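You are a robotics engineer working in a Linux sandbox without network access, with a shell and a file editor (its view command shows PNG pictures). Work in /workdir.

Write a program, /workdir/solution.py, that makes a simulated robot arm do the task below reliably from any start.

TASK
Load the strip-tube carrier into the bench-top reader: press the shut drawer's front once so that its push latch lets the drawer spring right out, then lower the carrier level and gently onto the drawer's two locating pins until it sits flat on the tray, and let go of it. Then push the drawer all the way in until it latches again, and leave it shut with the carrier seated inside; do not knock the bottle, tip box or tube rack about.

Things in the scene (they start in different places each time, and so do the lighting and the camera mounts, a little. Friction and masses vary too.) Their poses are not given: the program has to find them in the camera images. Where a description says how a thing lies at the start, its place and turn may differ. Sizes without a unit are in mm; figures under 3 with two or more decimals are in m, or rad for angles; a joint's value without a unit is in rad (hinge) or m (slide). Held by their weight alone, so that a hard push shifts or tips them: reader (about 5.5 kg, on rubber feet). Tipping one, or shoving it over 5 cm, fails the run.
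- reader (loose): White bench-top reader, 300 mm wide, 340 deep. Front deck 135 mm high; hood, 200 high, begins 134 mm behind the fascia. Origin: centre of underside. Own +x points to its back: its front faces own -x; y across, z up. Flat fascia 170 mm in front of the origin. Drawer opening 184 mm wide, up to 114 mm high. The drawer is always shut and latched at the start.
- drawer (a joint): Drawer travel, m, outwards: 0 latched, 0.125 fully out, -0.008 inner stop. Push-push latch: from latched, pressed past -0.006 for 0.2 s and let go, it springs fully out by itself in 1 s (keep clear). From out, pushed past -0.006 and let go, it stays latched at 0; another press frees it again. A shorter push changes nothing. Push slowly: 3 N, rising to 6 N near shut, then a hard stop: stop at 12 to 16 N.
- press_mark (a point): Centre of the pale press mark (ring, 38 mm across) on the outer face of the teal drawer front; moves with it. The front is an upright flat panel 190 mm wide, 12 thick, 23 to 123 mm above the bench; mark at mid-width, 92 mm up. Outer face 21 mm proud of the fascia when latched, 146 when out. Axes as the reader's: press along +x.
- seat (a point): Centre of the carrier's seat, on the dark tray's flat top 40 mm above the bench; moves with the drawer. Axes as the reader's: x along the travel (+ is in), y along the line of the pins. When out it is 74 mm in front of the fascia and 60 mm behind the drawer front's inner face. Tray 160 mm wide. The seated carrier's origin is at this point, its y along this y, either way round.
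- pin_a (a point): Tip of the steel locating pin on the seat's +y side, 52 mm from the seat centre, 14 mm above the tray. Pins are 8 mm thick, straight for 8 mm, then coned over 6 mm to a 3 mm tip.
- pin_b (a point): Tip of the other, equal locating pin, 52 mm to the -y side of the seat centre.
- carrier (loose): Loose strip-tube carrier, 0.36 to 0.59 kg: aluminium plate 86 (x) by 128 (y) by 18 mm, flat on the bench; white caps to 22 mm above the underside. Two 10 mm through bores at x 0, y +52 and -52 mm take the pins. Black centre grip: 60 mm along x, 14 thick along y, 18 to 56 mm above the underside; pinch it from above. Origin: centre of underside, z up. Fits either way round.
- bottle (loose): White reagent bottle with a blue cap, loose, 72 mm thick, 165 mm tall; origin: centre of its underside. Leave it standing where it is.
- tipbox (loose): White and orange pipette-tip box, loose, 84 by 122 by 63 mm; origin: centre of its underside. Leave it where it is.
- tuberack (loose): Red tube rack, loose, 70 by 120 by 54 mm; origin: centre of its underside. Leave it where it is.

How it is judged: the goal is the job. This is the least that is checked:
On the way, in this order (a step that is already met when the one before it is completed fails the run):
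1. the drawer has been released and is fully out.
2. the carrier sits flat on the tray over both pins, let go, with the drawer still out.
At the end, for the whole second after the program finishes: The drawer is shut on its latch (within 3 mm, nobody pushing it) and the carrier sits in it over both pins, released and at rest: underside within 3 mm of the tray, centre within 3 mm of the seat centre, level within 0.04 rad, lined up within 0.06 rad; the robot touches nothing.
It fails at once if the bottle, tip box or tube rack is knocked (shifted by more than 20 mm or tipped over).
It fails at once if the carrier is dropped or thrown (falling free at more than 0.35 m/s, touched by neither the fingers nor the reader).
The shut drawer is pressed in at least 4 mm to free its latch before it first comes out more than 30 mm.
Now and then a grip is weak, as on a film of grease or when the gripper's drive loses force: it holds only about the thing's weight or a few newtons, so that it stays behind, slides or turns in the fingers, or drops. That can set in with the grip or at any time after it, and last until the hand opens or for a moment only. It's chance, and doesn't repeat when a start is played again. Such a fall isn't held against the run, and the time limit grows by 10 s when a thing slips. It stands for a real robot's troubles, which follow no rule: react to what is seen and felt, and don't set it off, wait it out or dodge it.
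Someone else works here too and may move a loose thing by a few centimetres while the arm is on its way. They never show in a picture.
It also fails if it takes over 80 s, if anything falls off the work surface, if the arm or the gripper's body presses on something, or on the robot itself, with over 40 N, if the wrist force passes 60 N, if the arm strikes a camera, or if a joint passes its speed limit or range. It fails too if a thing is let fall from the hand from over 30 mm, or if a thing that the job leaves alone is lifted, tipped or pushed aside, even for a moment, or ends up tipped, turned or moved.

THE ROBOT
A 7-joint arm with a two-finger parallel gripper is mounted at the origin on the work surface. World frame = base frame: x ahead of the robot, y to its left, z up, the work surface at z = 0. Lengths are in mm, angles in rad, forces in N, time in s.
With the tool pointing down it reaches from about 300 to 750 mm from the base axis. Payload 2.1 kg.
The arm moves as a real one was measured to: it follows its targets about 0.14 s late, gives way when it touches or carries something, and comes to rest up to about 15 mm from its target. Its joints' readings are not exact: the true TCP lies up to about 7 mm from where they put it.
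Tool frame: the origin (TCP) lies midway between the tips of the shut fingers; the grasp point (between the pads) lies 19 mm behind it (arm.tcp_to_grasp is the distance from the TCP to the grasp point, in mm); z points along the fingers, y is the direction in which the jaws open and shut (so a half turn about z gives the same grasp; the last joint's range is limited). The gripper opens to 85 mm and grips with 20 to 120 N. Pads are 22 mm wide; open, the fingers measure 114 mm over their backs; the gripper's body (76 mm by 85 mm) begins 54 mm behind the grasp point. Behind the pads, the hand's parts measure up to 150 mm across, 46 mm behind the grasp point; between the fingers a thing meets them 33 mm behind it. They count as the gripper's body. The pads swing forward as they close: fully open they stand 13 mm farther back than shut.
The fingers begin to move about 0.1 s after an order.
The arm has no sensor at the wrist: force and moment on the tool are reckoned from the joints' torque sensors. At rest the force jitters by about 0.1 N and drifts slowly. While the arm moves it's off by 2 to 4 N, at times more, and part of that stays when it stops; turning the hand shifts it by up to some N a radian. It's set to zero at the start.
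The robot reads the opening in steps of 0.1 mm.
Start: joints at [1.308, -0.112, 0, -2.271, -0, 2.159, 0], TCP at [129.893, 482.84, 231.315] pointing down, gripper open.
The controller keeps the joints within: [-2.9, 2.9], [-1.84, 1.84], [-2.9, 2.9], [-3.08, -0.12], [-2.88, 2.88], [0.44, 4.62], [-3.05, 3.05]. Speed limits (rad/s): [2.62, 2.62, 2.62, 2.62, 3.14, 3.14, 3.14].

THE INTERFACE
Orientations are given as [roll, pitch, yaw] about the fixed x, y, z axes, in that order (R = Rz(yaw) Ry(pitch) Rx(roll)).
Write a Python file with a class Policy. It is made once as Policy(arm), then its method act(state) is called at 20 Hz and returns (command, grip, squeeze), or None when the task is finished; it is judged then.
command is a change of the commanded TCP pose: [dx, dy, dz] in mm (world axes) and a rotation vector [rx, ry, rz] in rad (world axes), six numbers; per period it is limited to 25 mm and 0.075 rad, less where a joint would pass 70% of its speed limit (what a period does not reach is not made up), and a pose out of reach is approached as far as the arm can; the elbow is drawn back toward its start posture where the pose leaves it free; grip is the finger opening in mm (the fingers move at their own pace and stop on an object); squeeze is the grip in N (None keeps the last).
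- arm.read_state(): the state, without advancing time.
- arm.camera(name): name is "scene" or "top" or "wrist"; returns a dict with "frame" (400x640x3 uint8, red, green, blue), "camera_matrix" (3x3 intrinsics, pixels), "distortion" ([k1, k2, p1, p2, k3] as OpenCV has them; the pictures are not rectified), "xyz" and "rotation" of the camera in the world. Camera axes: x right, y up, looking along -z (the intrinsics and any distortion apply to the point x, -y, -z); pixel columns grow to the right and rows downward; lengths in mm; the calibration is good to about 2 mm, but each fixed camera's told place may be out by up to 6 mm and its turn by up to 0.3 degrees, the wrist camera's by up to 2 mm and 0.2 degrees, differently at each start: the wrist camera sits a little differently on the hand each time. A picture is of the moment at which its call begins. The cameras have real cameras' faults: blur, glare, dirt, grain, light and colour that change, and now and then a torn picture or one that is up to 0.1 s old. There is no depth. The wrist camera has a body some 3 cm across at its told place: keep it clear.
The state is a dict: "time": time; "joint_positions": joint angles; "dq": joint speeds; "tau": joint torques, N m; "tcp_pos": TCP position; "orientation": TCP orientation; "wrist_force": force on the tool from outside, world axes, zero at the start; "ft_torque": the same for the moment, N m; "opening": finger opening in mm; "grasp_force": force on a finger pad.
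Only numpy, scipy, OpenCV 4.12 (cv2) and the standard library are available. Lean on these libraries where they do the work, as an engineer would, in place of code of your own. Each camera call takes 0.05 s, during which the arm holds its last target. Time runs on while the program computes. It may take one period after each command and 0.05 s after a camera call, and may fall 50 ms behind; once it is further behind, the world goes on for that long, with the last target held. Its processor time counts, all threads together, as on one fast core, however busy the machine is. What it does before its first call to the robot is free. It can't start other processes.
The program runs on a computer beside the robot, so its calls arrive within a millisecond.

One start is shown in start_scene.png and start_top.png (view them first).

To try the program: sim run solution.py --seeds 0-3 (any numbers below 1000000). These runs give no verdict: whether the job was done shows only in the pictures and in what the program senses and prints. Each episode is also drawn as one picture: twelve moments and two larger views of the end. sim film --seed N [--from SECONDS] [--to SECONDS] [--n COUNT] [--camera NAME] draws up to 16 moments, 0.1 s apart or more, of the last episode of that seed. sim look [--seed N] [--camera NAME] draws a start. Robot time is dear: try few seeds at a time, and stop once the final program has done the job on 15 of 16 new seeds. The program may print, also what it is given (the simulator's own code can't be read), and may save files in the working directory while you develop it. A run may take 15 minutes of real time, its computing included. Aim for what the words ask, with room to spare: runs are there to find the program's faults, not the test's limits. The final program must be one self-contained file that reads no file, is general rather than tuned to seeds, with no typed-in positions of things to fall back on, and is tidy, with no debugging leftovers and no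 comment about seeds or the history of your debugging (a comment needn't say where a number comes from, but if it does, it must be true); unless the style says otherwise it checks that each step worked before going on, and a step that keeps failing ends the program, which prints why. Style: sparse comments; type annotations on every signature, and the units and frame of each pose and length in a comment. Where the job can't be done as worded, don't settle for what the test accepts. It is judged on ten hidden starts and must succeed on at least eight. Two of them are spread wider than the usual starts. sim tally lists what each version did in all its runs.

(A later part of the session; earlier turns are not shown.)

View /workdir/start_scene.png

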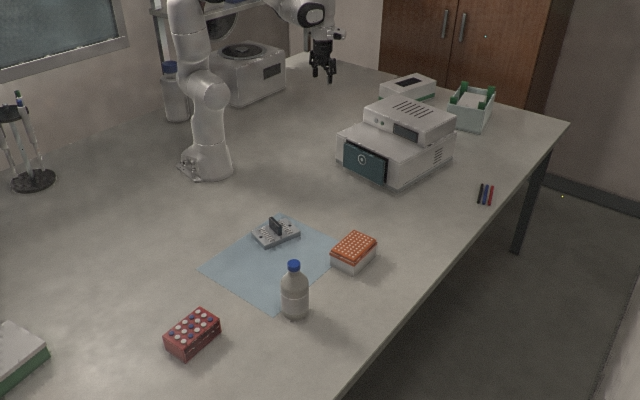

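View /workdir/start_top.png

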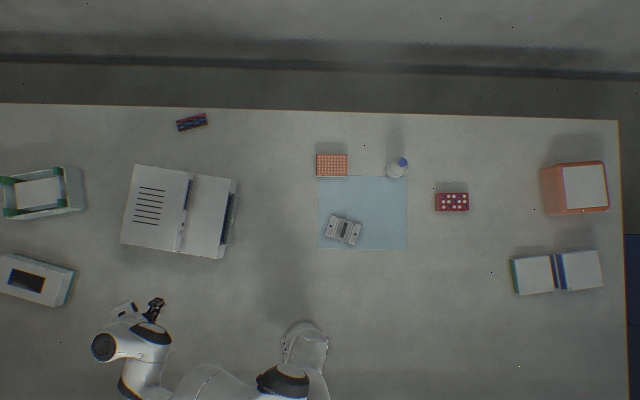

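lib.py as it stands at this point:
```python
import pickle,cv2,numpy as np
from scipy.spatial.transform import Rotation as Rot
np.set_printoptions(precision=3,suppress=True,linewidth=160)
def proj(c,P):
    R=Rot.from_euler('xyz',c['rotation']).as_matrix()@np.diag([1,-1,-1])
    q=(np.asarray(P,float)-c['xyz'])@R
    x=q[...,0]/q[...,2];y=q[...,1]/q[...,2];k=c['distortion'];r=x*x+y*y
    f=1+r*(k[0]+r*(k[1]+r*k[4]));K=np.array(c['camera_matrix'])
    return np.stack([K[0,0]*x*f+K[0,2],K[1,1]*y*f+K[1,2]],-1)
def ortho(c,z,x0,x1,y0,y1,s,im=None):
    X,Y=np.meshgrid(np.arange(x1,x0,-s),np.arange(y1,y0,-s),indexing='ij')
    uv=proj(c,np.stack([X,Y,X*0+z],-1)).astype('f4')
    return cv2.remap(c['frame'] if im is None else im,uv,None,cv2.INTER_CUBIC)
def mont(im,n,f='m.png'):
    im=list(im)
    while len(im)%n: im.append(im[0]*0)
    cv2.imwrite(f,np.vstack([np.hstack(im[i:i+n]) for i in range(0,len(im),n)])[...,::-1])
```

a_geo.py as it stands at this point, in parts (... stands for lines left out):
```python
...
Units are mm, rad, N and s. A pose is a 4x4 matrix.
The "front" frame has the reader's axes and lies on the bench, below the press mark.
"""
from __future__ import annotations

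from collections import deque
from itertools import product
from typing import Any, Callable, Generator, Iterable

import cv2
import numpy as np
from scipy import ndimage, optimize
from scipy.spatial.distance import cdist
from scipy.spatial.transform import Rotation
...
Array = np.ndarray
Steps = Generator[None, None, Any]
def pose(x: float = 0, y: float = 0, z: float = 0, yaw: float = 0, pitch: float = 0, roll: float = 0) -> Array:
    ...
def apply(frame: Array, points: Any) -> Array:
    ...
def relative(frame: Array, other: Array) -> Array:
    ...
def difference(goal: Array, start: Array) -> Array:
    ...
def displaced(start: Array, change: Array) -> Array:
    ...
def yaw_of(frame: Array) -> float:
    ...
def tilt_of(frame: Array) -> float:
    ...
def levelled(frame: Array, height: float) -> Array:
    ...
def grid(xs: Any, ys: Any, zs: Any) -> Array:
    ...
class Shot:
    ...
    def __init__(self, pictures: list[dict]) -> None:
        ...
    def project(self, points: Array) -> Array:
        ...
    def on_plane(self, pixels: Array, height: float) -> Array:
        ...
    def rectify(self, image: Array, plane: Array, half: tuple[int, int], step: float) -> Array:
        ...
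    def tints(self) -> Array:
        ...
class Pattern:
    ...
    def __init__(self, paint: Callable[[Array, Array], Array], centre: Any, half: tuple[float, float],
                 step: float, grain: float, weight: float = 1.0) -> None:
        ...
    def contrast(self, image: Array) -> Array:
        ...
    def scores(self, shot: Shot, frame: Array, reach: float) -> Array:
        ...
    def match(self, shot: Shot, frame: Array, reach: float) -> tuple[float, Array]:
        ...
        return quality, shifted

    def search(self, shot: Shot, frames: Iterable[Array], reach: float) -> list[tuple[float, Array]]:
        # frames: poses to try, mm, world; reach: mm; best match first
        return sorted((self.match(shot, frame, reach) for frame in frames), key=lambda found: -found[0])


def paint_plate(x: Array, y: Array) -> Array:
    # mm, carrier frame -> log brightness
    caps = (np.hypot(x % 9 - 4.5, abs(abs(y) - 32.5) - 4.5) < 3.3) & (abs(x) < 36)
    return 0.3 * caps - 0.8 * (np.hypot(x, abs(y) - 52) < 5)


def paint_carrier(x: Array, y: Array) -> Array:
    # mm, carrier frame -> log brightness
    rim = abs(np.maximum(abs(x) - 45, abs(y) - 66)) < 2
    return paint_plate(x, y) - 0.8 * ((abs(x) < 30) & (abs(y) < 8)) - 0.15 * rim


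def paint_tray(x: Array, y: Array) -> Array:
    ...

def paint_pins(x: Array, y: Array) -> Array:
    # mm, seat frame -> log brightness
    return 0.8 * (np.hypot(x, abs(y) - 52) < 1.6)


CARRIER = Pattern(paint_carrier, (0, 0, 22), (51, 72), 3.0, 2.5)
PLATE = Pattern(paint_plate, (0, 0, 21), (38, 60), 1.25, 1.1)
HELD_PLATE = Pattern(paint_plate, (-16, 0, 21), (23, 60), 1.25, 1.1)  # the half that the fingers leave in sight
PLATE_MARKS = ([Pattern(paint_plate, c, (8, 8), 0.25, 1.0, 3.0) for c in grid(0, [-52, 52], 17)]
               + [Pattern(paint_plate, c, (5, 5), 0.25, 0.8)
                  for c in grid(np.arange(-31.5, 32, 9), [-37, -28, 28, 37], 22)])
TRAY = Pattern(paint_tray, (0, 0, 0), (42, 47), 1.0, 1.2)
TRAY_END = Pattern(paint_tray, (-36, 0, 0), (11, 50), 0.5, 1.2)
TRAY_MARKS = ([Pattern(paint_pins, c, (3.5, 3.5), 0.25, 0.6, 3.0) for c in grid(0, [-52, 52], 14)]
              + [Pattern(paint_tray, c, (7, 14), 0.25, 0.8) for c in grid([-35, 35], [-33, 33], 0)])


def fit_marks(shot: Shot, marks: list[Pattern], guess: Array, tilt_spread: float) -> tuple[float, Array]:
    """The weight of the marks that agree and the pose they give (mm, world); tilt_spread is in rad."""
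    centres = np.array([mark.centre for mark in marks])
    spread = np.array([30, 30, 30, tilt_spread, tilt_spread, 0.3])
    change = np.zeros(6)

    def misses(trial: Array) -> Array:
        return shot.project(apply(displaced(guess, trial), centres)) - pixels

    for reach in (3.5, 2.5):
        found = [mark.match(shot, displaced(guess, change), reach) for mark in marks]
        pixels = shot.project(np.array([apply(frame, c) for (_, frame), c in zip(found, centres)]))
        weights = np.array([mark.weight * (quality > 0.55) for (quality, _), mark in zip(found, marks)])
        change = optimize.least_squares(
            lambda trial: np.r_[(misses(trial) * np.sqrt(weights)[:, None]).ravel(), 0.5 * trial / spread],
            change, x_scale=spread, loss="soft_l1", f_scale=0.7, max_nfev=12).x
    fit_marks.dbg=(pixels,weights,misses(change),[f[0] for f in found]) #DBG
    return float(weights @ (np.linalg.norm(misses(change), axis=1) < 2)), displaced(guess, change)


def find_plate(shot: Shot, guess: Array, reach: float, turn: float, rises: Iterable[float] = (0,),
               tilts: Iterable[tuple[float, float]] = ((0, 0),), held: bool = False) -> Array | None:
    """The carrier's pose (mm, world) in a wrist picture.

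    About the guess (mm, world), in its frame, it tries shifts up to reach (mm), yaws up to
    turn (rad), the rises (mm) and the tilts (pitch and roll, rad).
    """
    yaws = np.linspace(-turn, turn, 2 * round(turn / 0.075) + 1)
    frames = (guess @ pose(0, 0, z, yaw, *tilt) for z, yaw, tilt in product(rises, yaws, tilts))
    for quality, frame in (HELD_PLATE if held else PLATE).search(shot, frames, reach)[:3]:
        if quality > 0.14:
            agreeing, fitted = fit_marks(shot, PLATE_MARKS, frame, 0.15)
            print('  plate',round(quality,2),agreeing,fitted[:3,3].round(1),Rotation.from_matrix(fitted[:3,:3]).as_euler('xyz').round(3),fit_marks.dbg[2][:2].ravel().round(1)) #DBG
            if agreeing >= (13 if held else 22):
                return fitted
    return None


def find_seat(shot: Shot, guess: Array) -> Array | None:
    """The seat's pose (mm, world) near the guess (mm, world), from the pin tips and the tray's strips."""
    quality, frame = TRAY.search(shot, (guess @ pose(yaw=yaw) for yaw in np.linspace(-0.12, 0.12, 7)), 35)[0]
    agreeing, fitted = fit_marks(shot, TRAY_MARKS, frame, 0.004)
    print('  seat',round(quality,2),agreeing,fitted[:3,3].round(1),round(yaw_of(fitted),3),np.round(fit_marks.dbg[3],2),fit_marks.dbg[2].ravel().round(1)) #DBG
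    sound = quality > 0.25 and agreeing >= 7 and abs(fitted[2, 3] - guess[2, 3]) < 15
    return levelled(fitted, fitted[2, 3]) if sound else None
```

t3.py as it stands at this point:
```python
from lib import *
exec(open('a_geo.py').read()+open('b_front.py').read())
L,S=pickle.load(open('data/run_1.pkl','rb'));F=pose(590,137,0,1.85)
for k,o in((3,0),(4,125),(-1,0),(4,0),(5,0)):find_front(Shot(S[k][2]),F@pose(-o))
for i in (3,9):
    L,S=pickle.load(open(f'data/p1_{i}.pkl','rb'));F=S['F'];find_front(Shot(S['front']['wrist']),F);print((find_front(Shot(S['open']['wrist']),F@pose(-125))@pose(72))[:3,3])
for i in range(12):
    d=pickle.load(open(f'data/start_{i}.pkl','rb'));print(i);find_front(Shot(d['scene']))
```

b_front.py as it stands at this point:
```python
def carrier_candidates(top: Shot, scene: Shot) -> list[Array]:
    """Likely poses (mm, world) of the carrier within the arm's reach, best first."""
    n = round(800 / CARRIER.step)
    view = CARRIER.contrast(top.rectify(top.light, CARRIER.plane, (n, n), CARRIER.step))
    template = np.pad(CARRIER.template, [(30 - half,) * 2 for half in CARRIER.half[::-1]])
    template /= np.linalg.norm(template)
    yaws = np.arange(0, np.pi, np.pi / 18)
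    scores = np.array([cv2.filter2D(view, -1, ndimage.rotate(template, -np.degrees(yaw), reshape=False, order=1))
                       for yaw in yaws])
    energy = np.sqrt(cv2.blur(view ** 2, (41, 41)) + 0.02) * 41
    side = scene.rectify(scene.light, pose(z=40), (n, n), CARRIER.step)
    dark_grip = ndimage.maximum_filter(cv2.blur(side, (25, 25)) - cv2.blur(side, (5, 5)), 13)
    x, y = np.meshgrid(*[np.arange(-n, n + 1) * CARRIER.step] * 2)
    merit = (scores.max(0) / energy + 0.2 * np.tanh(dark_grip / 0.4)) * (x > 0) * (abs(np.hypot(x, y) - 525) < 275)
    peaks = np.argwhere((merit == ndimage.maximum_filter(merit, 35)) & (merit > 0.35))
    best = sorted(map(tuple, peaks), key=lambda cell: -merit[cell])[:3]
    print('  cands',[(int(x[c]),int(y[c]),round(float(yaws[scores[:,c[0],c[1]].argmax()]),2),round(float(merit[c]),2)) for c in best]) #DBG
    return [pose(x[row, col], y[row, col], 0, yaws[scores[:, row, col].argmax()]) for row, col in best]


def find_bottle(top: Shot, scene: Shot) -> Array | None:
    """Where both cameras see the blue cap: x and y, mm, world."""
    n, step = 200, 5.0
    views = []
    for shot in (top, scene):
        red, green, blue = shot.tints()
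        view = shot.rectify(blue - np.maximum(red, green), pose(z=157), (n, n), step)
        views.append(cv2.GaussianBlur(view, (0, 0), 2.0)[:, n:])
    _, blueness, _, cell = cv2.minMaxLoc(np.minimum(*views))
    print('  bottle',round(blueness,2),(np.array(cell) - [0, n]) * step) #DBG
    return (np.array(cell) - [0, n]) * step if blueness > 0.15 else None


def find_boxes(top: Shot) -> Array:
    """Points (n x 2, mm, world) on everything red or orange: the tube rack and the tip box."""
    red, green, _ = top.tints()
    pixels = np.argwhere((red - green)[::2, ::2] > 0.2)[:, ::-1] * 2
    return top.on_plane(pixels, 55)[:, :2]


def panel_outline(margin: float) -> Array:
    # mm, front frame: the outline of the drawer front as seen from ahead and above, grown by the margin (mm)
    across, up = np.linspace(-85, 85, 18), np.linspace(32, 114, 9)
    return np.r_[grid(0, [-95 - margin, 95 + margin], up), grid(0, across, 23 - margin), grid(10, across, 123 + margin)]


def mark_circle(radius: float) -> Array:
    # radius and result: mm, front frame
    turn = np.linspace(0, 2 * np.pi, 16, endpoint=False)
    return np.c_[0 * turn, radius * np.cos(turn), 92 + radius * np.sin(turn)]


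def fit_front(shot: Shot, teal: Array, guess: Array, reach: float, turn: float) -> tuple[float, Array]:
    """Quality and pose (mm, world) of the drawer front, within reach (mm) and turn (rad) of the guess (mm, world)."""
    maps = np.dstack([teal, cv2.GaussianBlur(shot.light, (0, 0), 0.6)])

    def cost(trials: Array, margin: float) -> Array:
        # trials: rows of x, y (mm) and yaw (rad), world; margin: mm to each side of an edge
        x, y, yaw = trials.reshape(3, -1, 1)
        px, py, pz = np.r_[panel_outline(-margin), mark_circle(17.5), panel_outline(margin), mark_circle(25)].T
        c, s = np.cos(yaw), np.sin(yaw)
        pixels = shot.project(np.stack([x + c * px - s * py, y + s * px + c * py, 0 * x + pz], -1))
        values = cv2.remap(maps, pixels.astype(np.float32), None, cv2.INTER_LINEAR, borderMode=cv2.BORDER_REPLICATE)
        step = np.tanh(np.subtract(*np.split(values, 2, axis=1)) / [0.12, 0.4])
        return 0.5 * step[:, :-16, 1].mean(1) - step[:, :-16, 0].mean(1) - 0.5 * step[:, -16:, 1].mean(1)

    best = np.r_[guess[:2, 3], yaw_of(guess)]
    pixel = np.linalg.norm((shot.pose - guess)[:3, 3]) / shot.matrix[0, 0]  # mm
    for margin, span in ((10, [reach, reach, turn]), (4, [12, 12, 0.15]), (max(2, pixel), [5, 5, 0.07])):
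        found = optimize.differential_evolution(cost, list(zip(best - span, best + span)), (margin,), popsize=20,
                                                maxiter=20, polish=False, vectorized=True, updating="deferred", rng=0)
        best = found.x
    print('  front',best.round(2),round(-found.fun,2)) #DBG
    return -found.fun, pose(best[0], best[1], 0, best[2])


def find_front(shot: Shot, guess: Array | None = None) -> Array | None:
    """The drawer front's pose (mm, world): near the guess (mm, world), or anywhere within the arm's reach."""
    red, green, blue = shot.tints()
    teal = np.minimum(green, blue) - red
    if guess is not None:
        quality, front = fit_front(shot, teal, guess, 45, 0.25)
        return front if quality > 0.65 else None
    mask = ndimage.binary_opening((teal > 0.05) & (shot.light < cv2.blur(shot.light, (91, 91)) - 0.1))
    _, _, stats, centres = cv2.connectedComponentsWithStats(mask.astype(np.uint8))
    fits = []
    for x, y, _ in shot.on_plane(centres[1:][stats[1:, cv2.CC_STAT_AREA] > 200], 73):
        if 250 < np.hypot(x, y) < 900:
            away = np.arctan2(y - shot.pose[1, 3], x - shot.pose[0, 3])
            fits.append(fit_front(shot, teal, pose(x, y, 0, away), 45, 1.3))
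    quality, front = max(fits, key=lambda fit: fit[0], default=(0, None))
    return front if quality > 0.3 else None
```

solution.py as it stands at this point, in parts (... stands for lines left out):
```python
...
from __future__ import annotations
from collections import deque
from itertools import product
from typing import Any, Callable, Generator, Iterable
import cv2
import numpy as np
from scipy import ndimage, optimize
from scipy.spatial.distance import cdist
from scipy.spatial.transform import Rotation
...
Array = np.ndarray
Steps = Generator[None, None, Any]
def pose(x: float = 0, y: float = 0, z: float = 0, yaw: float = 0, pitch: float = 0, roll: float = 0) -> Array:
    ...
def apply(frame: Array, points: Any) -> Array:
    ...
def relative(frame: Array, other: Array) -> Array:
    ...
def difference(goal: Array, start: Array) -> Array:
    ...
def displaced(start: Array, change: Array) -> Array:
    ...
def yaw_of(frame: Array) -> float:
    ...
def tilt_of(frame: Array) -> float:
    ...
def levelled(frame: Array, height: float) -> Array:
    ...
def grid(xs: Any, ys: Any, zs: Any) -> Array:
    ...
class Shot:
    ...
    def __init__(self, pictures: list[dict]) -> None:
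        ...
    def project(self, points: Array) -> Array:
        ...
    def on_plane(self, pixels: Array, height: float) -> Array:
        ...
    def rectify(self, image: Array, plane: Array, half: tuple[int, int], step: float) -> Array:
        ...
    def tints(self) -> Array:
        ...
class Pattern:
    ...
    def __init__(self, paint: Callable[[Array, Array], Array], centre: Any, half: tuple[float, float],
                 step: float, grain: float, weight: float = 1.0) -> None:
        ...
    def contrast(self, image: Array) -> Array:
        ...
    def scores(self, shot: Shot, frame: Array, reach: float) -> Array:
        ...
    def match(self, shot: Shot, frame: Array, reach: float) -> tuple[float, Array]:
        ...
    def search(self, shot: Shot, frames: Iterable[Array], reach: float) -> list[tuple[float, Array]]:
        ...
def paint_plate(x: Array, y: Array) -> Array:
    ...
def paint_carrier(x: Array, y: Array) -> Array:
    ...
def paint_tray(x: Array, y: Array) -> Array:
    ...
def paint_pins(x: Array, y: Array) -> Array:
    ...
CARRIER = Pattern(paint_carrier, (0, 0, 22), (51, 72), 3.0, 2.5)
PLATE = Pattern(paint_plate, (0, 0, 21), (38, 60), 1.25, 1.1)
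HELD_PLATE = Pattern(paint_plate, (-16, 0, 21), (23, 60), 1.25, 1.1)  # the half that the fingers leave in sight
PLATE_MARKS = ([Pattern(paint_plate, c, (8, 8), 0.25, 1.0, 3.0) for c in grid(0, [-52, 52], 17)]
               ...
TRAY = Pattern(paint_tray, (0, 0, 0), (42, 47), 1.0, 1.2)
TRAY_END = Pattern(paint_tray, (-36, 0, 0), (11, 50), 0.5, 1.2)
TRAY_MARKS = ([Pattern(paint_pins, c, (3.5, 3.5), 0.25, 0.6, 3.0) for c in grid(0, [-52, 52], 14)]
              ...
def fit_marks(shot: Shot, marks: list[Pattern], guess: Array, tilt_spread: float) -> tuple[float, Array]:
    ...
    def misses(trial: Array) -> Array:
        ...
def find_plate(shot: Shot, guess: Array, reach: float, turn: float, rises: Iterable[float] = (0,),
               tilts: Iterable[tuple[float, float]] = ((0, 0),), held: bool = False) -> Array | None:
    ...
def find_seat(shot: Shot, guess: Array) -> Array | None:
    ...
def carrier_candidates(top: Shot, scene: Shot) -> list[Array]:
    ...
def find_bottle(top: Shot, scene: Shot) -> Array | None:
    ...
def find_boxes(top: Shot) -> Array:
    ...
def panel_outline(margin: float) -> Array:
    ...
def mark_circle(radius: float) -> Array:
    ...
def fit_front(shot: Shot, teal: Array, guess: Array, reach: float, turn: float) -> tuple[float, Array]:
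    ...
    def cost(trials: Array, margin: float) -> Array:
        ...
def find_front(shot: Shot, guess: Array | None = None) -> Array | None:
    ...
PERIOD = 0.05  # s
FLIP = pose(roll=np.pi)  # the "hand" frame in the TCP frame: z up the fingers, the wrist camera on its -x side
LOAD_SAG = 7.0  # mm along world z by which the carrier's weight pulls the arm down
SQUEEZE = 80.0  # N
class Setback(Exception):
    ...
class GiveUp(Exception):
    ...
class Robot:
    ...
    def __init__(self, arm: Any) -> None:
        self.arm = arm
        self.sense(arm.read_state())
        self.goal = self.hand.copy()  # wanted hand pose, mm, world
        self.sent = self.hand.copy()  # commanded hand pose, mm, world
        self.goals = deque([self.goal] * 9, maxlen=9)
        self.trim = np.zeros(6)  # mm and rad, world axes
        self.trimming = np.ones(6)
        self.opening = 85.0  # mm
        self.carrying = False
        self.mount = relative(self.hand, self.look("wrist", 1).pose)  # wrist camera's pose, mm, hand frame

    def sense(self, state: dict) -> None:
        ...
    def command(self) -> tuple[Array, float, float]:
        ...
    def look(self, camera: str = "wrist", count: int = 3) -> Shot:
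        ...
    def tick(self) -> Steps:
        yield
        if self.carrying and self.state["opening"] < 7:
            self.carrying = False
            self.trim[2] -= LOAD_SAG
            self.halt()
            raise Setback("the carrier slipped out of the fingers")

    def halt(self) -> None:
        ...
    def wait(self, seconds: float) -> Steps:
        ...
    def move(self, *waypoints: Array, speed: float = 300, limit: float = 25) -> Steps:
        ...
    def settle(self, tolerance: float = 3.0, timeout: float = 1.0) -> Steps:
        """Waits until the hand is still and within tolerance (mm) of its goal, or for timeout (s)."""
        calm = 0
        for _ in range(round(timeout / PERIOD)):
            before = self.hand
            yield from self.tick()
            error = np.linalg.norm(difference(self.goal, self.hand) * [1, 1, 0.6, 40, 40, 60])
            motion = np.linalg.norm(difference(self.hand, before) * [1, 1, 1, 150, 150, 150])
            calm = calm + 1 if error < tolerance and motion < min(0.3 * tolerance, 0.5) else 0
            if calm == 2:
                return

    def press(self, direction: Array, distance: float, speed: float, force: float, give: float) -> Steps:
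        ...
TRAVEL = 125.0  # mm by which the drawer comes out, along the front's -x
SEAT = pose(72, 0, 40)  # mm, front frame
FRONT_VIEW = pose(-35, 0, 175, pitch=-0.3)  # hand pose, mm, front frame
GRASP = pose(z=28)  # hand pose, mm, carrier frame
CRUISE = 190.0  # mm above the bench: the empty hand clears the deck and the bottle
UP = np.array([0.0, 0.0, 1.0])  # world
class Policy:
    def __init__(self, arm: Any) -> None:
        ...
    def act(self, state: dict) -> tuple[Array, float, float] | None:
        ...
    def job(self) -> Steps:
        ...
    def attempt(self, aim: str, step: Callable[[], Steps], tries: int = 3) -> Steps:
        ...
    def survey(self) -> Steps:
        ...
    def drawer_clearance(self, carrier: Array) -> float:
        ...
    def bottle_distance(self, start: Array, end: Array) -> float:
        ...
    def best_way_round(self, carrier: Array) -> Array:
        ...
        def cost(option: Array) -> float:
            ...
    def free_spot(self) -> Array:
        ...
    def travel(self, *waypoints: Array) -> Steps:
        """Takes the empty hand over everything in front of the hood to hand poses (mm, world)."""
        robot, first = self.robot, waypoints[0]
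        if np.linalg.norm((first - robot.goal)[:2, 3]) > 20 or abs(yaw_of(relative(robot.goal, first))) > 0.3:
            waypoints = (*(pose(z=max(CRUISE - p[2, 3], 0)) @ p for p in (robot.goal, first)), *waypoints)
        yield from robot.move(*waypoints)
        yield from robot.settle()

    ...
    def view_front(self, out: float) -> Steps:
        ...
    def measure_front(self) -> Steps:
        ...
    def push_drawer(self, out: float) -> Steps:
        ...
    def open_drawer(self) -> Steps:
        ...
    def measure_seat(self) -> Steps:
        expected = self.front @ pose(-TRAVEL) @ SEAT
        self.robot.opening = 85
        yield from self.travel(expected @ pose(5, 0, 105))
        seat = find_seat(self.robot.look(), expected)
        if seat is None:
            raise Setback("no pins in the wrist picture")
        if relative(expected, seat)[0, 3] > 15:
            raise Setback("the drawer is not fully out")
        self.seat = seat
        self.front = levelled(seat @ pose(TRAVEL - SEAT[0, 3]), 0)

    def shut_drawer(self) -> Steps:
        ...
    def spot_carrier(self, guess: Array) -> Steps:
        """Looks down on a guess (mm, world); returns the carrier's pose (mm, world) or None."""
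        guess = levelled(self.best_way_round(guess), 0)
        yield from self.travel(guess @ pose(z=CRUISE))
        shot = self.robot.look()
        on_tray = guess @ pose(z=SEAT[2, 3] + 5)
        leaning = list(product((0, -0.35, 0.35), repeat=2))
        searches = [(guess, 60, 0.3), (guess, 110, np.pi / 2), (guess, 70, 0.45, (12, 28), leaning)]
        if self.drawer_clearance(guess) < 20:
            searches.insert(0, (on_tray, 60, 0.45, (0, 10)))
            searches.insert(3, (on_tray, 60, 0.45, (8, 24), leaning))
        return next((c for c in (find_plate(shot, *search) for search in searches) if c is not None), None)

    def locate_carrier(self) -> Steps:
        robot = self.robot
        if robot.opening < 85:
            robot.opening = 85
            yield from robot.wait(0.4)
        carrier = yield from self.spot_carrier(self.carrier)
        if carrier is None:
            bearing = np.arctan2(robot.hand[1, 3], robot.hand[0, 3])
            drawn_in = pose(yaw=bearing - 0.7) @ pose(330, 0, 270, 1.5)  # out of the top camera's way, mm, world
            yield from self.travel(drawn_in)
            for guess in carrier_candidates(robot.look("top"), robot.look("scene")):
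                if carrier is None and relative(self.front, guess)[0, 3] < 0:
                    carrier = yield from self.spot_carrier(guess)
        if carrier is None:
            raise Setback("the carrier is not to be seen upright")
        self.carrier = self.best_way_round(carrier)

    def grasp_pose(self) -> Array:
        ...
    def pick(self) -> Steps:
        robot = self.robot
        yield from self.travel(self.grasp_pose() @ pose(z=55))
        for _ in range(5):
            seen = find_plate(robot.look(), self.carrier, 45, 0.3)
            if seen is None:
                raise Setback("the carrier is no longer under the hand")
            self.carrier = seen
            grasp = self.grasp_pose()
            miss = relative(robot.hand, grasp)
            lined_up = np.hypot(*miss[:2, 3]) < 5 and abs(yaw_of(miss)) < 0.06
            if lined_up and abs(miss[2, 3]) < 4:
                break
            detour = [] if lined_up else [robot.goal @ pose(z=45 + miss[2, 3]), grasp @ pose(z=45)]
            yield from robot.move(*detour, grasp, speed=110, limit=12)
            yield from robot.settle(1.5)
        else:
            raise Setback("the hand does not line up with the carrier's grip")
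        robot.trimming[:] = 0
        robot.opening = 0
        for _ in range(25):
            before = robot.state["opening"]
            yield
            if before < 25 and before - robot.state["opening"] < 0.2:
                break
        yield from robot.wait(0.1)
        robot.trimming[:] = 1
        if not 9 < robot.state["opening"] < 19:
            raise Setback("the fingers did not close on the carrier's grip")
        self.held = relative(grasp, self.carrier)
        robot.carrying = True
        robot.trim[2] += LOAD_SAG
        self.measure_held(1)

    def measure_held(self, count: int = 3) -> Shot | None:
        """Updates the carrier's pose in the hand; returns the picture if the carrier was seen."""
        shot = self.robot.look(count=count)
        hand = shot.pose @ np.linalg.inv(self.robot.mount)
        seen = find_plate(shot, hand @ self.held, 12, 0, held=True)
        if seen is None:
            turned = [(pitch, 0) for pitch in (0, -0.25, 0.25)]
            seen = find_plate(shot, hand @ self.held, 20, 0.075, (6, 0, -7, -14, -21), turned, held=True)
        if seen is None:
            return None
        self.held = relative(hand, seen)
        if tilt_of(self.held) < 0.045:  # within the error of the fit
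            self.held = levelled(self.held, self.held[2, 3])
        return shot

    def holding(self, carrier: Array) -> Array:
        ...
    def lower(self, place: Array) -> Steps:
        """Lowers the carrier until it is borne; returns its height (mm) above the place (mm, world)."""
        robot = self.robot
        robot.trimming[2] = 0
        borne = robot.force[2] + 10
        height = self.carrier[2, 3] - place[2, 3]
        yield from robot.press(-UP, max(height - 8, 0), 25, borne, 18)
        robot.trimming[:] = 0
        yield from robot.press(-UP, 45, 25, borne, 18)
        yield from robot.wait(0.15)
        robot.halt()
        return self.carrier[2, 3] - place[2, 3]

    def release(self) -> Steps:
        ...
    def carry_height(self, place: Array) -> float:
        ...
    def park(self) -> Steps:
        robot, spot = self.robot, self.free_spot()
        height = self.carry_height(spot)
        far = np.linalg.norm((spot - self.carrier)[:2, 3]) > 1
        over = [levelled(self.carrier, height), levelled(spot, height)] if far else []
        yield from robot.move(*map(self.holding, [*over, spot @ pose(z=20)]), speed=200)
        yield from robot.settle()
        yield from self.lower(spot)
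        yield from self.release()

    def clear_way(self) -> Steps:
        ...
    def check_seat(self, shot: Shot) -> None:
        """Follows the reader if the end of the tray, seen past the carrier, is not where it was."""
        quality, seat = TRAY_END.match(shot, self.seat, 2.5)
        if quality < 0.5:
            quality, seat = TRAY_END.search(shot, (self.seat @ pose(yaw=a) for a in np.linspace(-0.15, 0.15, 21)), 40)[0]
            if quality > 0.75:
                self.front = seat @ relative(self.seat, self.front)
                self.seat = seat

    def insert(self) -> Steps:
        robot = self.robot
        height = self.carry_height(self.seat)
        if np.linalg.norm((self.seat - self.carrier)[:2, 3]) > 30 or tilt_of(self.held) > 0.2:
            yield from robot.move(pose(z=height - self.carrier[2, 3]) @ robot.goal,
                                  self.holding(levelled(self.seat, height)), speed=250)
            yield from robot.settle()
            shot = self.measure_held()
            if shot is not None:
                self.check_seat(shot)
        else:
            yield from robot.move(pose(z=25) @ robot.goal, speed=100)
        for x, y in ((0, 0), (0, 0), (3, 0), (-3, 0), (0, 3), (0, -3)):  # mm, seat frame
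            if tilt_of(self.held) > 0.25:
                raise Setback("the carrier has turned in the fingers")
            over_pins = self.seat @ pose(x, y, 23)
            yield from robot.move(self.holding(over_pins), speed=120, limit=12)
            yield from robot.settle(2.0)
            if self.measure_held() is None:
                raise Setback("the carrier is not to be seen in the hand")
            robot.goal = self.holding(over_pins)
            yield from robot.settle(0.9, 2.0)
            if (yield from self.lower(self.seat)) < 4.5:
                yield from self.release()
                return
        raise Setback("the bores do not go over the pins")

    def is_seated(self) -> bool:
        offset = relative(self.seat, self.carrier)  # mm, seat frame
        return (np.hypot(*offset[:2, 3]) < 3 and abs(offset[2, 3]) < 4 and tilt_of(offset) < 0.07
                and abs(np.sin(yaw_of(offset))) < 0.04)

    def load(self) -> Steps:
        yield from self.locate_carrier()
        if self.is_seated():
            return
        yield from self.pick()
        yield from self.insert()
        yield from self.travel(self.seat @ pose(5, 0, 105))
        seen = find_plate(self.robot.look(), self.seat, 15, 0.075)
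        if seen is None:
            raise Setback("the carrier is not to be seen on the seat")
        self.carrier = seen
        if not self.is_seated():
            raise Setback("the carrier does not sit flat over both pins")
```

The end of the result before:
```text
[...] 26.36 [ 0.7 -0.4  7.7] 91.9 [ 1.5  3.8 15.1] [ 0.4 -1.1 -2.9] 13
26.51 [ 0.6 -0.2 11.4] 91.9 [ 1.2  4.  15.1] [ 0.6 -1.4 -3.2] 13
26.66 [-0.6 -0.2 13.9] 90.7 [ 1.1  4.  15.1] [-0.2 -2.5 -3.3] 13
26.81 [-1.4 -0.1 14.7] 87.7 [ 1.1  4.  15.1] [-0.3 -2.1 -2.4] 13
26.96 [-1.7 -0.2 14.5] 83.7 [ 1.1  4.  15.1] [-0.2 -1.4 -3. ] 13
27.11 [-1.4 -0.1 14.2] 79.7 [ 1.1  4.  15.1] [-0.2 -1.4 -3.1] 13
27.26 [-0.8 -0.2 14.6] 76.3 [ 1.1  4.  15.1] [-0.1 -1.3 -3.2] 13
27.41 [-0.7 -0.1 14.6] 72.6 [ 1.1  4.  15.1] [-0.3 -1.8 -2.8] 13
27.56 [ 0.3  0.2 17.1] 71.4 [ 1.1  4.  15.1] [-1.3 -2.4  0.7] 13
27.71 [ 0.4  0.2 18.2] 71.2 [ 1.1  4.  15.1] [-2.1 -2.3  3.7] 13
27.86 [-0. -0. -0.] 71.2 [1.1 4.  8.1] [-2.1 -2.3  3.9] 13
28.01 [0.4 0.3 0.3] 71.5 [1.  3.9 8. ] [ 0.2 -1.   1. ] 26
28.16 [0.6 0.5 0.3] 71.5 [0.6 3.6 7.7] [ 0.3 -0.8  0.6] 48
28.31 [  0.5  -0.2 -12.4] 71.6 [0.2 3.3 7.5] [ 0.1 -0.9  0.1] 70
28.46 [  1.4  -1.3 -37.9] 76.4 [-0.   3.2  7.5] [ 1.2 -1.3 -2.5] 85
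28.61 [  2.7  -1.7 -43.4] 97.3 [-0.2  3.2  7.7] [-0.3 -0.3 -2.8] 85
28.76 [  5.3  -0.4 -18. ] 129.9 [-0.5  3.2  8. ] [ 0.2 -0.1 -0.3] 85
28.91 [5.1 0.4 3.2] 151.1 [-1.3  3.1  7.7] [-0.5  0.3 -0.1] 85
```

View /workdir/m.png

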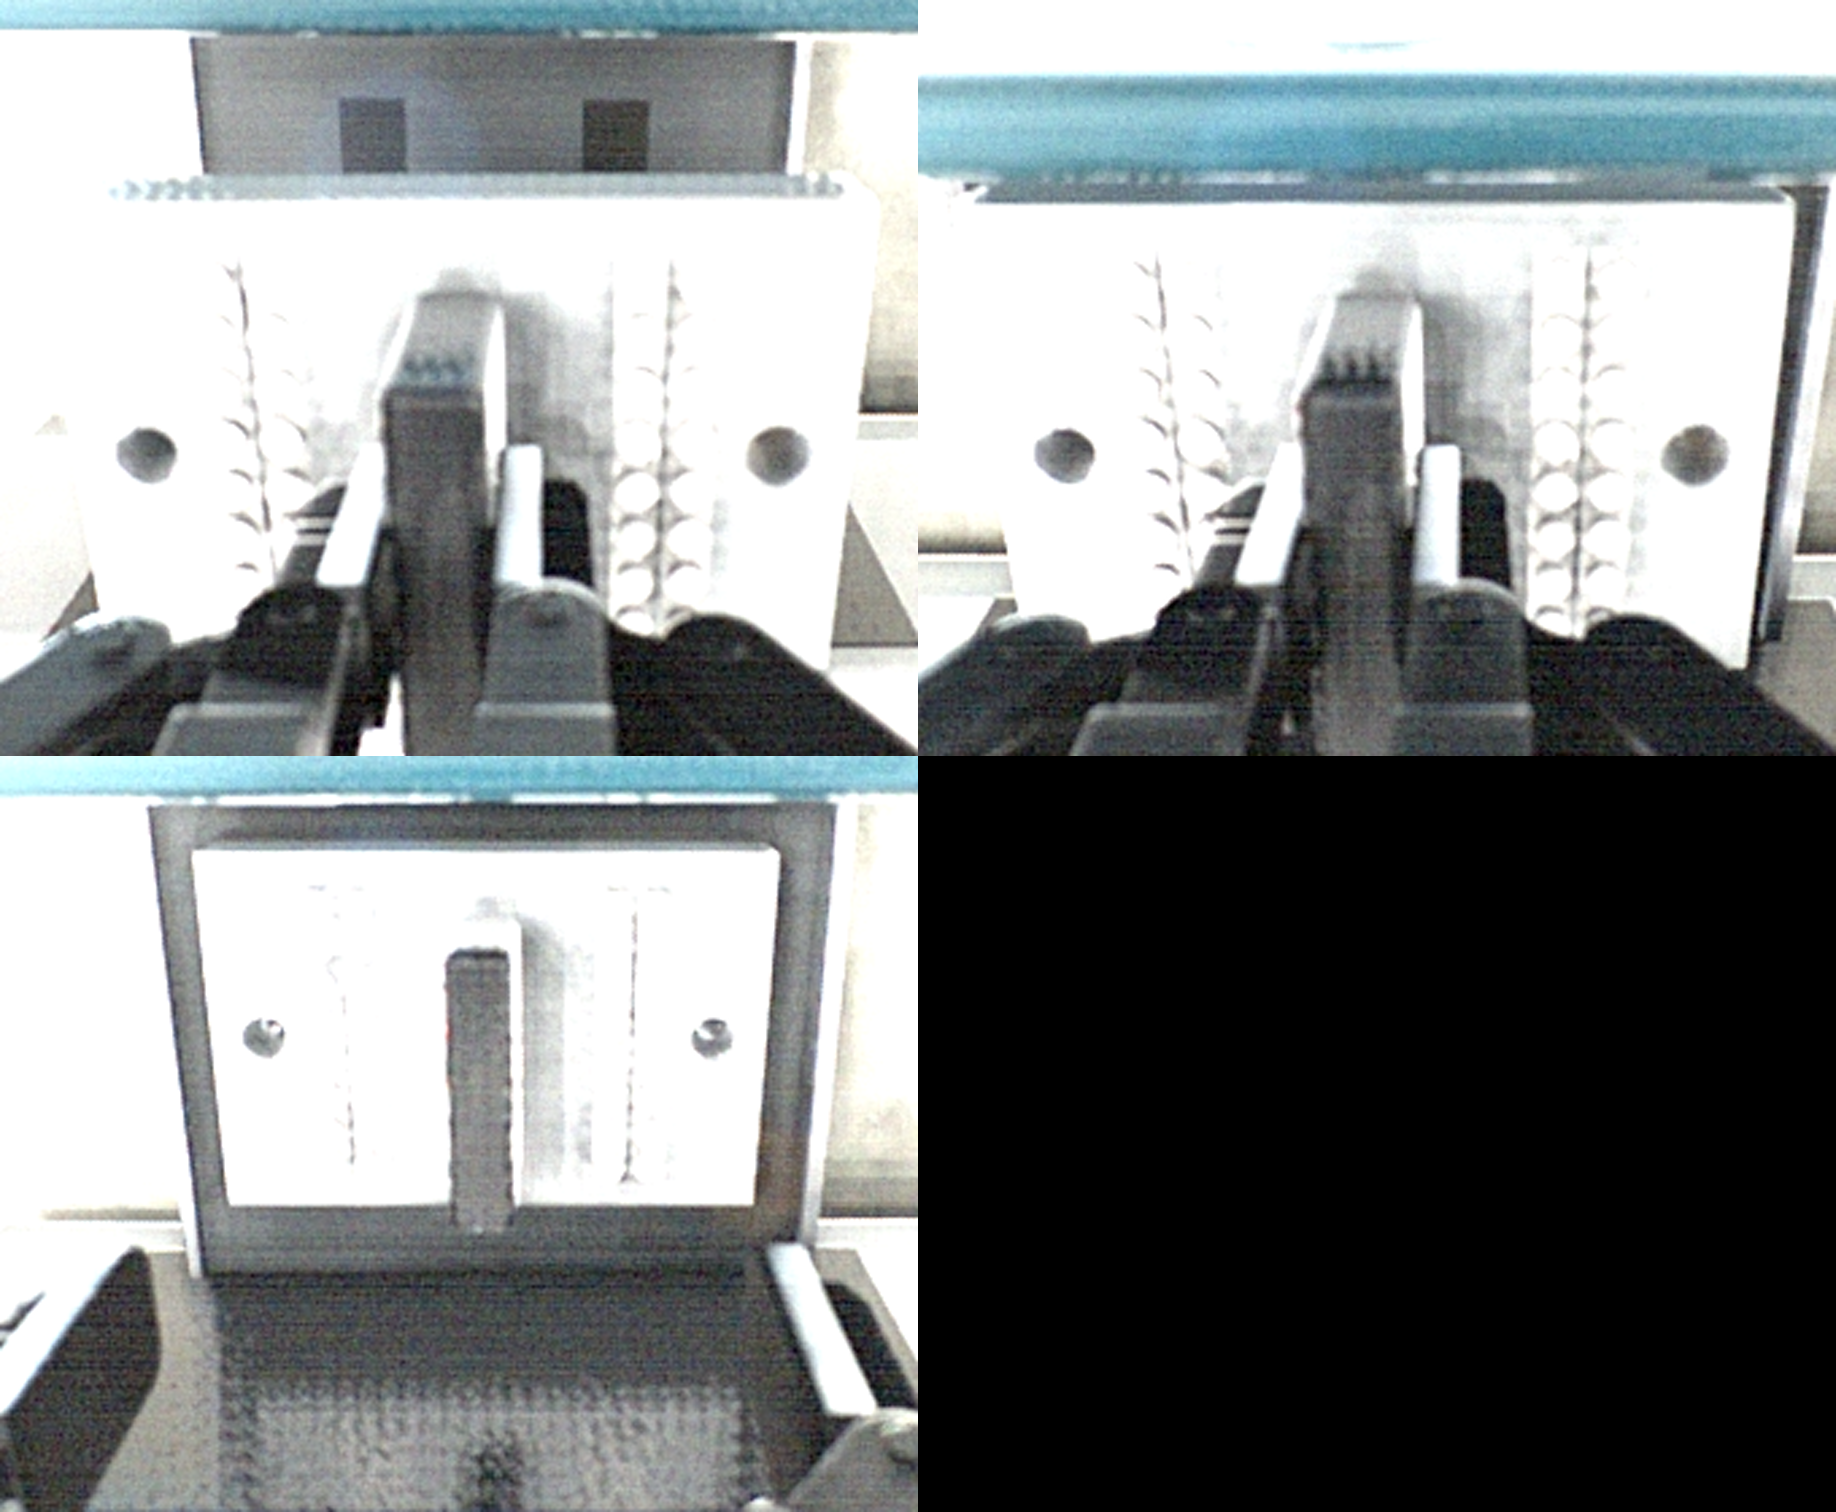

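```bash
cd /workdir; cat > ed.py <<'E'
def edit(f,*pairs):
    s=open(f).read()
    for a,b in pairs:
        if isinstance(a,tuple):
            i=s.index(a[0]);j=s.index(a[1],i);s=s[:i]+b+s[j:]
        else:
            assert a in s,a
            s=s.replace(a,b)
    open(f,'w').write(s)
E
python3 - <<'E'
from ed import edit
edit('a_geo.py',
("Generator, Iterable","Generator, Iterable, NamedTuple"),
(("def paint_plate","def paint_carrier"),'''class Look(NamedTuple):
    """One way to recognise a thing: a pattern to search for, then small marks to fit its pose to."""

    whole: Pattern
    marks: list[Pattern]
    likeness: float  # least correlation of a mark
    support: float  # least weight of the marks that agree
    tilt: float  # rad by which the thing may be tilted from the pose tried


def paint_bores(x: Array, y: Array) -> Array:
    # mm, carrier frame -> log brightness
    return -0.8 * (np.hypot(x, abs(y) - 52) < 5)


def paint_plate(x: Array, y: Array) -> Array:
    # mm, carrier frame -> log brightness
    caps = (np.hypot(x % 9 - 4.5, abs(abs(y) - 32.5) - 4.5) < 3.3) & (abs(x) < 36)
    return 0.3 * caps + paint_bores(x, y)


def paint_outline(x: Array, y: Array) -> Array:
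    # mm, carrier frame -> log brightness against the dark tray
    return 0.6 * ((abs(x) < 43) & (abs(y) < 64)) + paint_bores(x, y)


'''),
(("PLATE = Pattern(paint_plate, (0","def find_seat"),'''TRAY_END = Pattern(paint_tray, (-36, 0, 0), (11, 50), 0.5, 1.2)
BORES = [Pattern(paint_bores, c, (8, 8), 0.25, 1.0, 3) for c in grid(0, [-52, 52], 17)]
CAPS = [Pattern(paint_plate, c, (5, 5), 0.25, 0.8) for c in grid(np.arange(-31.5, 32, 9), [-37, -28, 28, 37], 22)]
CORNERS = [Pattern(paint_outline, c, (8, 8), 0.25, 0.8, 2) for c in grid([-43, 43], [-64, 64], 17)]
PINS = [Pattern(paint_pins, c, (3.5, 3.5), 0.25, 0.6, 3) for c in grid(0, [-52, 52], 14)]
STRIP_ENDS = [Pattern(paint_tray, c, (7, 14), 0.25, 0.8) for c in grid([-35, 35], [-33, 33], 0)]

TRAY = Look(Pattern(paint_tray, (0, 0, 0), (42, 47), 1.0, 1.2), PINS + STRIP_ENDS, 0.55, 7, 0.004)
PLATE = Look(Pattern(paint_plate, (0, 0, 21), (38, 60), 1.25, 1.1), BORES + CAPS, 0.55, 22, 0.15)
# The shut fingers hide the far half of the plate.
HELD_PLATE = Look(Pattern(paint_plate, (-16, 0, 21), (23, 60), 1.25, 1.1), BORES + CAPS, 0.55, 20, 0.15)
# Over the dark tray the camera may overexpose the plate, so that the caps vanish.
BRIGHT_PLATE = Look(Pattern(paint_outline, (0, 0, 17), (50, 70), 2.0, 1.8), BORES + CORNERS, 0.65, 10, 0.15)
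BRIGHT_HELD_PLATE = Look(Pattern(paint_bores, (0, 0, 17), (9, 60), 1.25, 1.5), BORES, 0.75, 6, 0.004)


def fit_marks(shot: Shot, look: Look, guess: Array) -> Array | None:
    """The pose (mm, world) that the marks near the guess (mm, world) agree on."""
    centres = np.array([mark.centre for mark in look.marks])
    spread = np.array([30, 30, 30, look.tilt, look.tilt, 0.3])  # mm and rad, world axes
    change = np.zeros(6)

    def misses(trial: Array) -> Array:
        # mm and rad, world axes -> pixels
        return shot.project(apply(displaced(guess, trial), centres)) - pixels

    for reach in (4.0, 3.0, 2.0):
        found = [mark.match(shot, displaced(guess, change), reach) for mark in look.marks]
        pixels = shot.project(np.array([apply(frame, c) for (_, frame), c in zip(found, centres)]))
        weights = np.array([mark.weight * (quality > look.likeness) for (quality, _), mark in zip(found, look.marks)])
        if weights.sum() < look.support / 3:
            return None
        change = optimize.least_squares(
            lambda trial: np.r_[(misses(trial) * np.sqrt(weights)[:, None]).ravel(), 0.5 * trial / spread],
            change, x_scale=spread, loss="soft_l1", f_scale=0.7, max_nfev=8).x
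    agreeing = weights @ (np.linalg.norm(misses(change), axis=1) < 2)
    fit_marks.dbg=(pixels,weights,misses(change),[f[0] for f in found]);fitted=displaced(guess, change) #DBG
    if agreeing>=look.support*.8: print('  fit',[k for k,v in globals().items() if v is look][0],agreeing,fitted[:3,3].round(1),Rotation.from_matrix(fitted[:3,:3]).as_euler('xyz').round(3),np.round(fit_marks.dbg[3][:6],2)) #DBG
    return displaced(guess, change) if agreeing >= look.support else None


def find(shot: Shot, looks: list[Look], guess: Array, reach: float, turn: float, rises: tuple[float, ...] = (0,),
         tilts: tuple[tuple[float, float], ...] = ((0, 0),)) -> Array | None:
    """A thing's pose (mm, world) in a wrist picture.

    About the guess (mm, world), in its frame, it tries shifts up to reach (mm), yaws up to
    turn (rad), the rises (mm) and the tilts (pitch and roll, rad).
    """
    yaws = np.linspace(-turn, turn, 2 * round(turn / 0.075) + 1)
    frames = [guess @ pose(0, 0, z, yaw, *tilt) for z, yaw, tilt in product(rises, yaws, tilts)]
    for look in looks:
        for quality, frame in look.whole.search(shot, frames, reach)[:3]:
            fitted = fit_marks(shot, look, frame) if quality > 0.2 else None
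            if fitted is not None:
                return fitted
    return None


'''))
s=open('a_geo.py').read();open('a_geo.py','w').write(s[:s.index("def find_seat")])
edit('b_front.py',
(("    mask = ndimage.binary_opening","    quality, front = max("),'''    darkness = cv2.blur(shot.light, (91, 91)) - shot.light
    mask = ndimage.binary_opening((teal > 0.05) & (darkness > 0.1))
    _, labels, stats, centres = cv2.connectedComponentsWithStats(mask.astype(np.uint8))
    fits = []
    for label, (x, y, _) in enumerate(shot.on_plane(centres, 73)):
        if label and stats[label, cv2.CC_STAT_AREA] > 200 and 250 < np.hypot(x, y) < 900:
            away = np.arctan2(y - shot.pose[1, 3], x - shot.pose[0, 3])
            quality, front = fit_front(shot, teal, pose(x, y, 0, away), 45, 1.3)
            fits.append((quality * (0.6 + darkness[labels == label].mean()), front))
    print('  fronts',[round(f[0],2) for f in fits]) #DBG
'''))
edit('c_pol.py',
("seat = find_seat(self.robot.look(), expected)\n        if seat is None:","seat = find(self.robot.look(), [TRAY], expected, 35, 0.15)\n        if seat is None or abs(seat[2, 3] - SEAT[2, 3]) > 15:"),
("        self.seat = seat\n        self.front = lev","        self.seat = levelled(seat, seat[2, 3])\n        self.front = lev"),
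(("        on_tray = guess","    def locate_carrier"),'''        on_tray = guess @ pose(z=SEAT[2, 3] + 5)
        leaning = tuple(product((0, -0.3, 0.3), repeat=2))
        searches = [([PLATE], guess, 60, 0.3), ([PLATE], guess, 110, np.pi / 2),
                    ([PLATE, BRIGHT_PLATE], guess, 70, 0.45, (8, 25), leaning)]
        if self.drawer_clearance(guess) < 20:
            searches.insert(0, ([PLATE, BRIGHT_PLATE], on_tray, 60, 0.45, (0, 12)))
            searches.insert(3, ([PLATE, BRIGHT_PLATE], on_tray, 60, 0.45, (8, 24), leaning))
        return next((c for c in (find(shot, *search) for search in searches) if c is not None), None)

'''),
("seen = find_plate(robot.look(), self.carrier, 45, 0.3)\n            if seen is None:\n                raise Setback(\"the carrier is no longer under the hand\")\n            self.carrier = seen",
 "seen = find(robot.look(), [PLATE, BRIGHT_PLATE], self.carrier, 45, 0.3)\n            if seen is not None:\n                self.carrier = seen\n            elif looks == 0:  # lower down, the fingers may hide the bores\n                raise Setback(\"the carrier is no longer under the hand\")"),
("        for _ in range(5):\n            seen","        for looks in range(5):\n            seen"),
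(("        seen = find_plate(shot, hand @ self.held, 12","        if seen is None:\n            return None"),'''        seen = find(shot, [HELD_PLATE], hand @ self.held, 12, 0)
        if seen is None:
            seen = find(shot, [HELD_PLATE], hand @ self.held, 20, 0.075, (6, 0, -7, -14, -21),
                        ((0, 0), (-0.25, 0), (0.25, 0)))
        if seen is None:
            seen = find(shot, [BRIGHT_HELD_PLATE], hand @ self.held, 12, 0, (0, -7, -14, -21))
'''),
("find_plate(self.robot.look(), self.seat, 15, 0.075)","find(self.robot.look(), [PLATE, BRIGHT_PLATE], self.seat, 15, 0)"),
("abs(offset[2, 3]) < 4 and","abs(offset[2, 3]) < 5 and"),
("self.hand) * [1, 1, 0.6, 40, 40, 60])","self.hand) * self.trimming * [1, 1, 0.6, 40, 40, 60])"),
("max(height - 8, 0), 25, borne, 18)","max(height - 8, 0), 20, borne, 28)"),("45, 25, borne, 18)","50, 20, borne, 28)"),
("self.holding(levelled(self.seat, height)), speed","self.holding(levelled(self.seat @ pose(5), height)), speed"),
("pose(x, y, 23)","pose(x, y, 27)"),("yield from robot.settle(2.0)","yield from robot.settle()"),
("            yield from robot.settle(0.9, 2.0)","            robot.trimming[2] = 0\n            yield from robot.settle(1.2, 1.5)"),
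("        self.opening = 85.0  # mm","        self.opening = 85.0  # mm"),
("        if self.carrying and self.state[\"opening\"] < 7:","        if self.carrying and self.state['grasp_force']<60: print('  WEAK',self.state['time'],self.state['grasp_force'],self.state['opening'],self.hand[:3,3],self.force) #DBG\n        if self.carrying and self.state[\"opening\"] < 7:"),
("                if 'to be seen' in str(reason): raise GiveUp('dev') #DBG","                if 'to be seen upright' in str(reason): raise GiveUp('dev') #DBG"),
)
E
cat > t4.py <<'E'
from lib import *
exec(open('a_geo.py').read()+open('b_front.py').read())
for i,seat in((0,pose(483.2,38,43.4,1.342)),(1,pose(602.6,82.1,44.1,1.81)),(2,pose(462,130.3,42.9,1.377)),(3,pose(578.4,85,45,1.624)),(4,pose(478.5,149.9,40.8,1.373)),(5,pose(471.7,213.7,42.9,1.472))):
    L,S=pickle.load(open(f'data/run_{i}.pkl','rb'));k=-1 if i==0 else -2;print(i,seat[:3,3])
    M=relative(L[0][1],Shot(S[0][2]).pose)
    s=Shot(S[k][2]);find(s,[PLATE],seat,15,0);find(s,[BRIGHT_PLATE],seat@pose(10,-20,3,.2),60,.45,(0,12))
    for j in(1,2):
        s=Shot(S[k-j][2]);g=s.pose@np.linalg.inv(M)@pose(z=-28);find(s,[HELD_PLATE],g,12,0);find(s,[BRIGHT_HELD_PLATE],g,12,0,(0,-7,-14,-21))
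for i in range(12):
    d=pickle.load(open(f'data/start_{i}.pkl','rb'));find_front(Shot(d['scene']))
E
python3 t4.py | grep -v "front \["
```

```text
0 [483.2  38.   43.4]
  fit BRIGHT_PLATE 14 [484.2  38.   45.7] [-0.003 -0.018  1.338] [0.87 0.85 0.72 0.88 0.74 0.94]
  fit HELD_PLATE 19.0 [484.9  39.5  64.9] [-0.013 -0.044  1.338] [0.92 0.95 0.59 0.46 0.54 0.41]
  fit BRIGHT_HELD_PLATE 6 [484.9  39.6  65.6] [-0.006 -0.076  1.34 ] [0.92 0.96]
  fit HELD_PLATE 18.0 [483.1  40.  154.6] [0.006 0.058 1.35 ] [0.92 0.92 0.52 0.43 0.49 0.38]
  fit BRIGHT_HELD_PLATE 6 [483.6  40.8 154.8] [ 0.001 -0.005  1.347] [0.92 0.94]
1 [602.6  82.1  44.1]
  fit PLATE 38.0 [601.8  81.8  46.4] [-0.011  0.011  1.815] [0.98 0.97 0.85 0.87 0.83 0.8 ]
  fit BRIGHT_PLATE 14 [601.8  82.1  46.1] [-0.008 -0.014  1.816] [0.98 0.97 0.8  0.77 0.82 0.85]
  fit HELD_PLATE 29.0 [604.   81.9  65.5] [-0.015  0.004  1.805] [0.98 0.99 0.61 0.7  0.68 0.66]
  fit BRIGHT_HELD_PLATE 6 [603.9  82.7  64.4] [0.    0.002 1.814] [0.98 0.99]
  fit HELD_PLATE 29.0 [603.3  83.2 155.3] [-0.007  0.002  1.809] [0.98 0.99 0.72 0.75 0.77 0.73]
  fit BRIGHT_HELD_PLATE 6 [603.2  84.3 153.8] [0.001 0.004 1.812] [0.98 0.98]
2 [462.  130.3  42.9]
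  fit PLATE 38.0 [461.8 130.5  45.2] [-0.007  0.016  1.374] [0.98 0.95 0.84 0.81 0.88 0.91]
  fit BRIGHT_PLATE 14 [462.2 131.1  44.4] [ 0.004 -0.017  1.379] [0.98 0.96 0.82 0.86 0.92 0.97]
  fit HELD_PLATE 30.0 [462.9 130.5  66.5] [-0.013  0.018  1.377] [0.95 0.96 0.83 0.73 0.71 0.74]
  fit BRIGHT_HELD_PLATE 6 [463.4 131.2  66. ] [-0.006 -0.002  1.381] [0.95 0.97]
  fit HELD_PLATE 32.0 [460.4 130.1 156.1] [-0.009  0.021  1.376] [0.95 0.96 0.85 0.73 0.7  0.74]
  fit BRIGHT_HELD_PLATE 6 [460.7 130.6 155.9] [-0.003  0.001  1.379] [0.95 0.97]
3 [578.4  85.   45. ]
  fit PLATE 38.0 [577.3  84.5  46.9] [-0.007  0.03   1.631] [0.97 0.97 0.86 0.81 0.9  0.84]
  fit BRIGHT_PLATE 14 [577.4  85.2  46.8] [ 0.007 -0.025  1.634] [0.97 0.97 0.81 0.7  0.86 0.73]
  fit HELD_PLATE 30.0 [579.8  84.3  66.4] [-0.014  0.022  1.622] [0.98 0.98 0.86 0.73 0.75 0.85]
  fit BRIGHT_HELD_PLATE 6 [579.9  84.7  66.2] [-0.     0.005  1.63 ] [0.98 0.98]
  fit HELD_PLATE 30.0 [578.7  86.  154.2] [-0.007  0.02   1.623] [0.98 0.97 0.86 0.76 0.74 0.86]
  fit BRIGHT_HELD_PLATE 6 [579.   86.4 154. ] [0.002 0.001 1.629] [0.98 0.97]
4 [478.5 149.9  40.8]
  fit PLATE 38.0 [479.3 149.6  43.6] [-0.006  0.03   1.373] [0.98 0.94 0.8  0.76 0.8  0.79]
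  fit BRIGHT_PLATE 14 [479.5 150.3  43.5] [ 0.003 -0.023  1.377] [0.98 0.95 0.7  0.74 0.76 0.71]
  fit HELD_PLATE 28.0 [477.  149.1  64.7] [-0.015  0.018  1.374] [0.96 0.97 0.7  0.69 0.68 0.75]
  fit BRIGHT_HELD_PLATE 6 [477.1 149.2  65. ] [-0.003  0.001  1.378] [0.96 0.97]
  fit HELD_PLATE 28.0 [480.1 150.7 155.9] [-0.015  0.009  1.382] [0.95 0.97 0.7  0.69 0.62 0.77]
  fit BRIGHT_HELD_PLATE 6 [480.3 150.9 155.9] [-0.003 -0.002  1.385] [0.96 0.97]
5 [471.7 213.7  42.9]
  fit PLATE 38.0 [469.9 212.6  44.5] [0.004 0.029 1.478] [0.91 0.96 0.89 0.8  0.72 0.78]
  fit BRIGHT_PLATE 14 [470.7 213.5  44.2] [-0.002 -0.023  1.476] [0.91 0.96 0.83 0.78 0.86 0.79]
  fit HELD_PLATE 27.0 [473.2 213.4  63.6] [-0.     0.019  1.471] [0.82 0.98 0.83 0.7  0.76 0.79]
  fit BRIGHT_HELD_PLATE 6 [473.3 214.5  62.4] [-0.001  0.003  1.476] [0.83 0.98]
  fit HELD_PLATE 28.0 [471.6 215.3 154.4] [0.001 0.02  1.481] [0.82 0.97 0.75 0.66 0.75 0.78]
  fit BRIGHT_HELD_PLATE 6 [471.7 216.3 153.6] [ 0.001 -0.001  1.482] [0.83 0.98]
  fronts [np.float64(0.46)]
  fronts [np.float64(0.53), np.float64(0.23)]
  fronts [np.float64(0.81), np.float64(0.23)]
  fronts [np.float64(0.88), np.float64(0.26)]
  fronts [np.float64(0.58), np.float64(0.25)]
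  fronts [np.float64(0.89)]
  fronts [np.float64(1.02), np.float64(0.2)]
  fronts [np.float64(0.59), np.float64(0.16)]
  fronts [np.float64(0.98), np.float64(0.21)]
  fronts [np.float64(0.94), np.float64(0.07)]
  fronts [np.float64(0.75), np.float64(0.18)]
  fronts [np.float64(0.81), np.float64(0.11), np.float64(0.26)]
```

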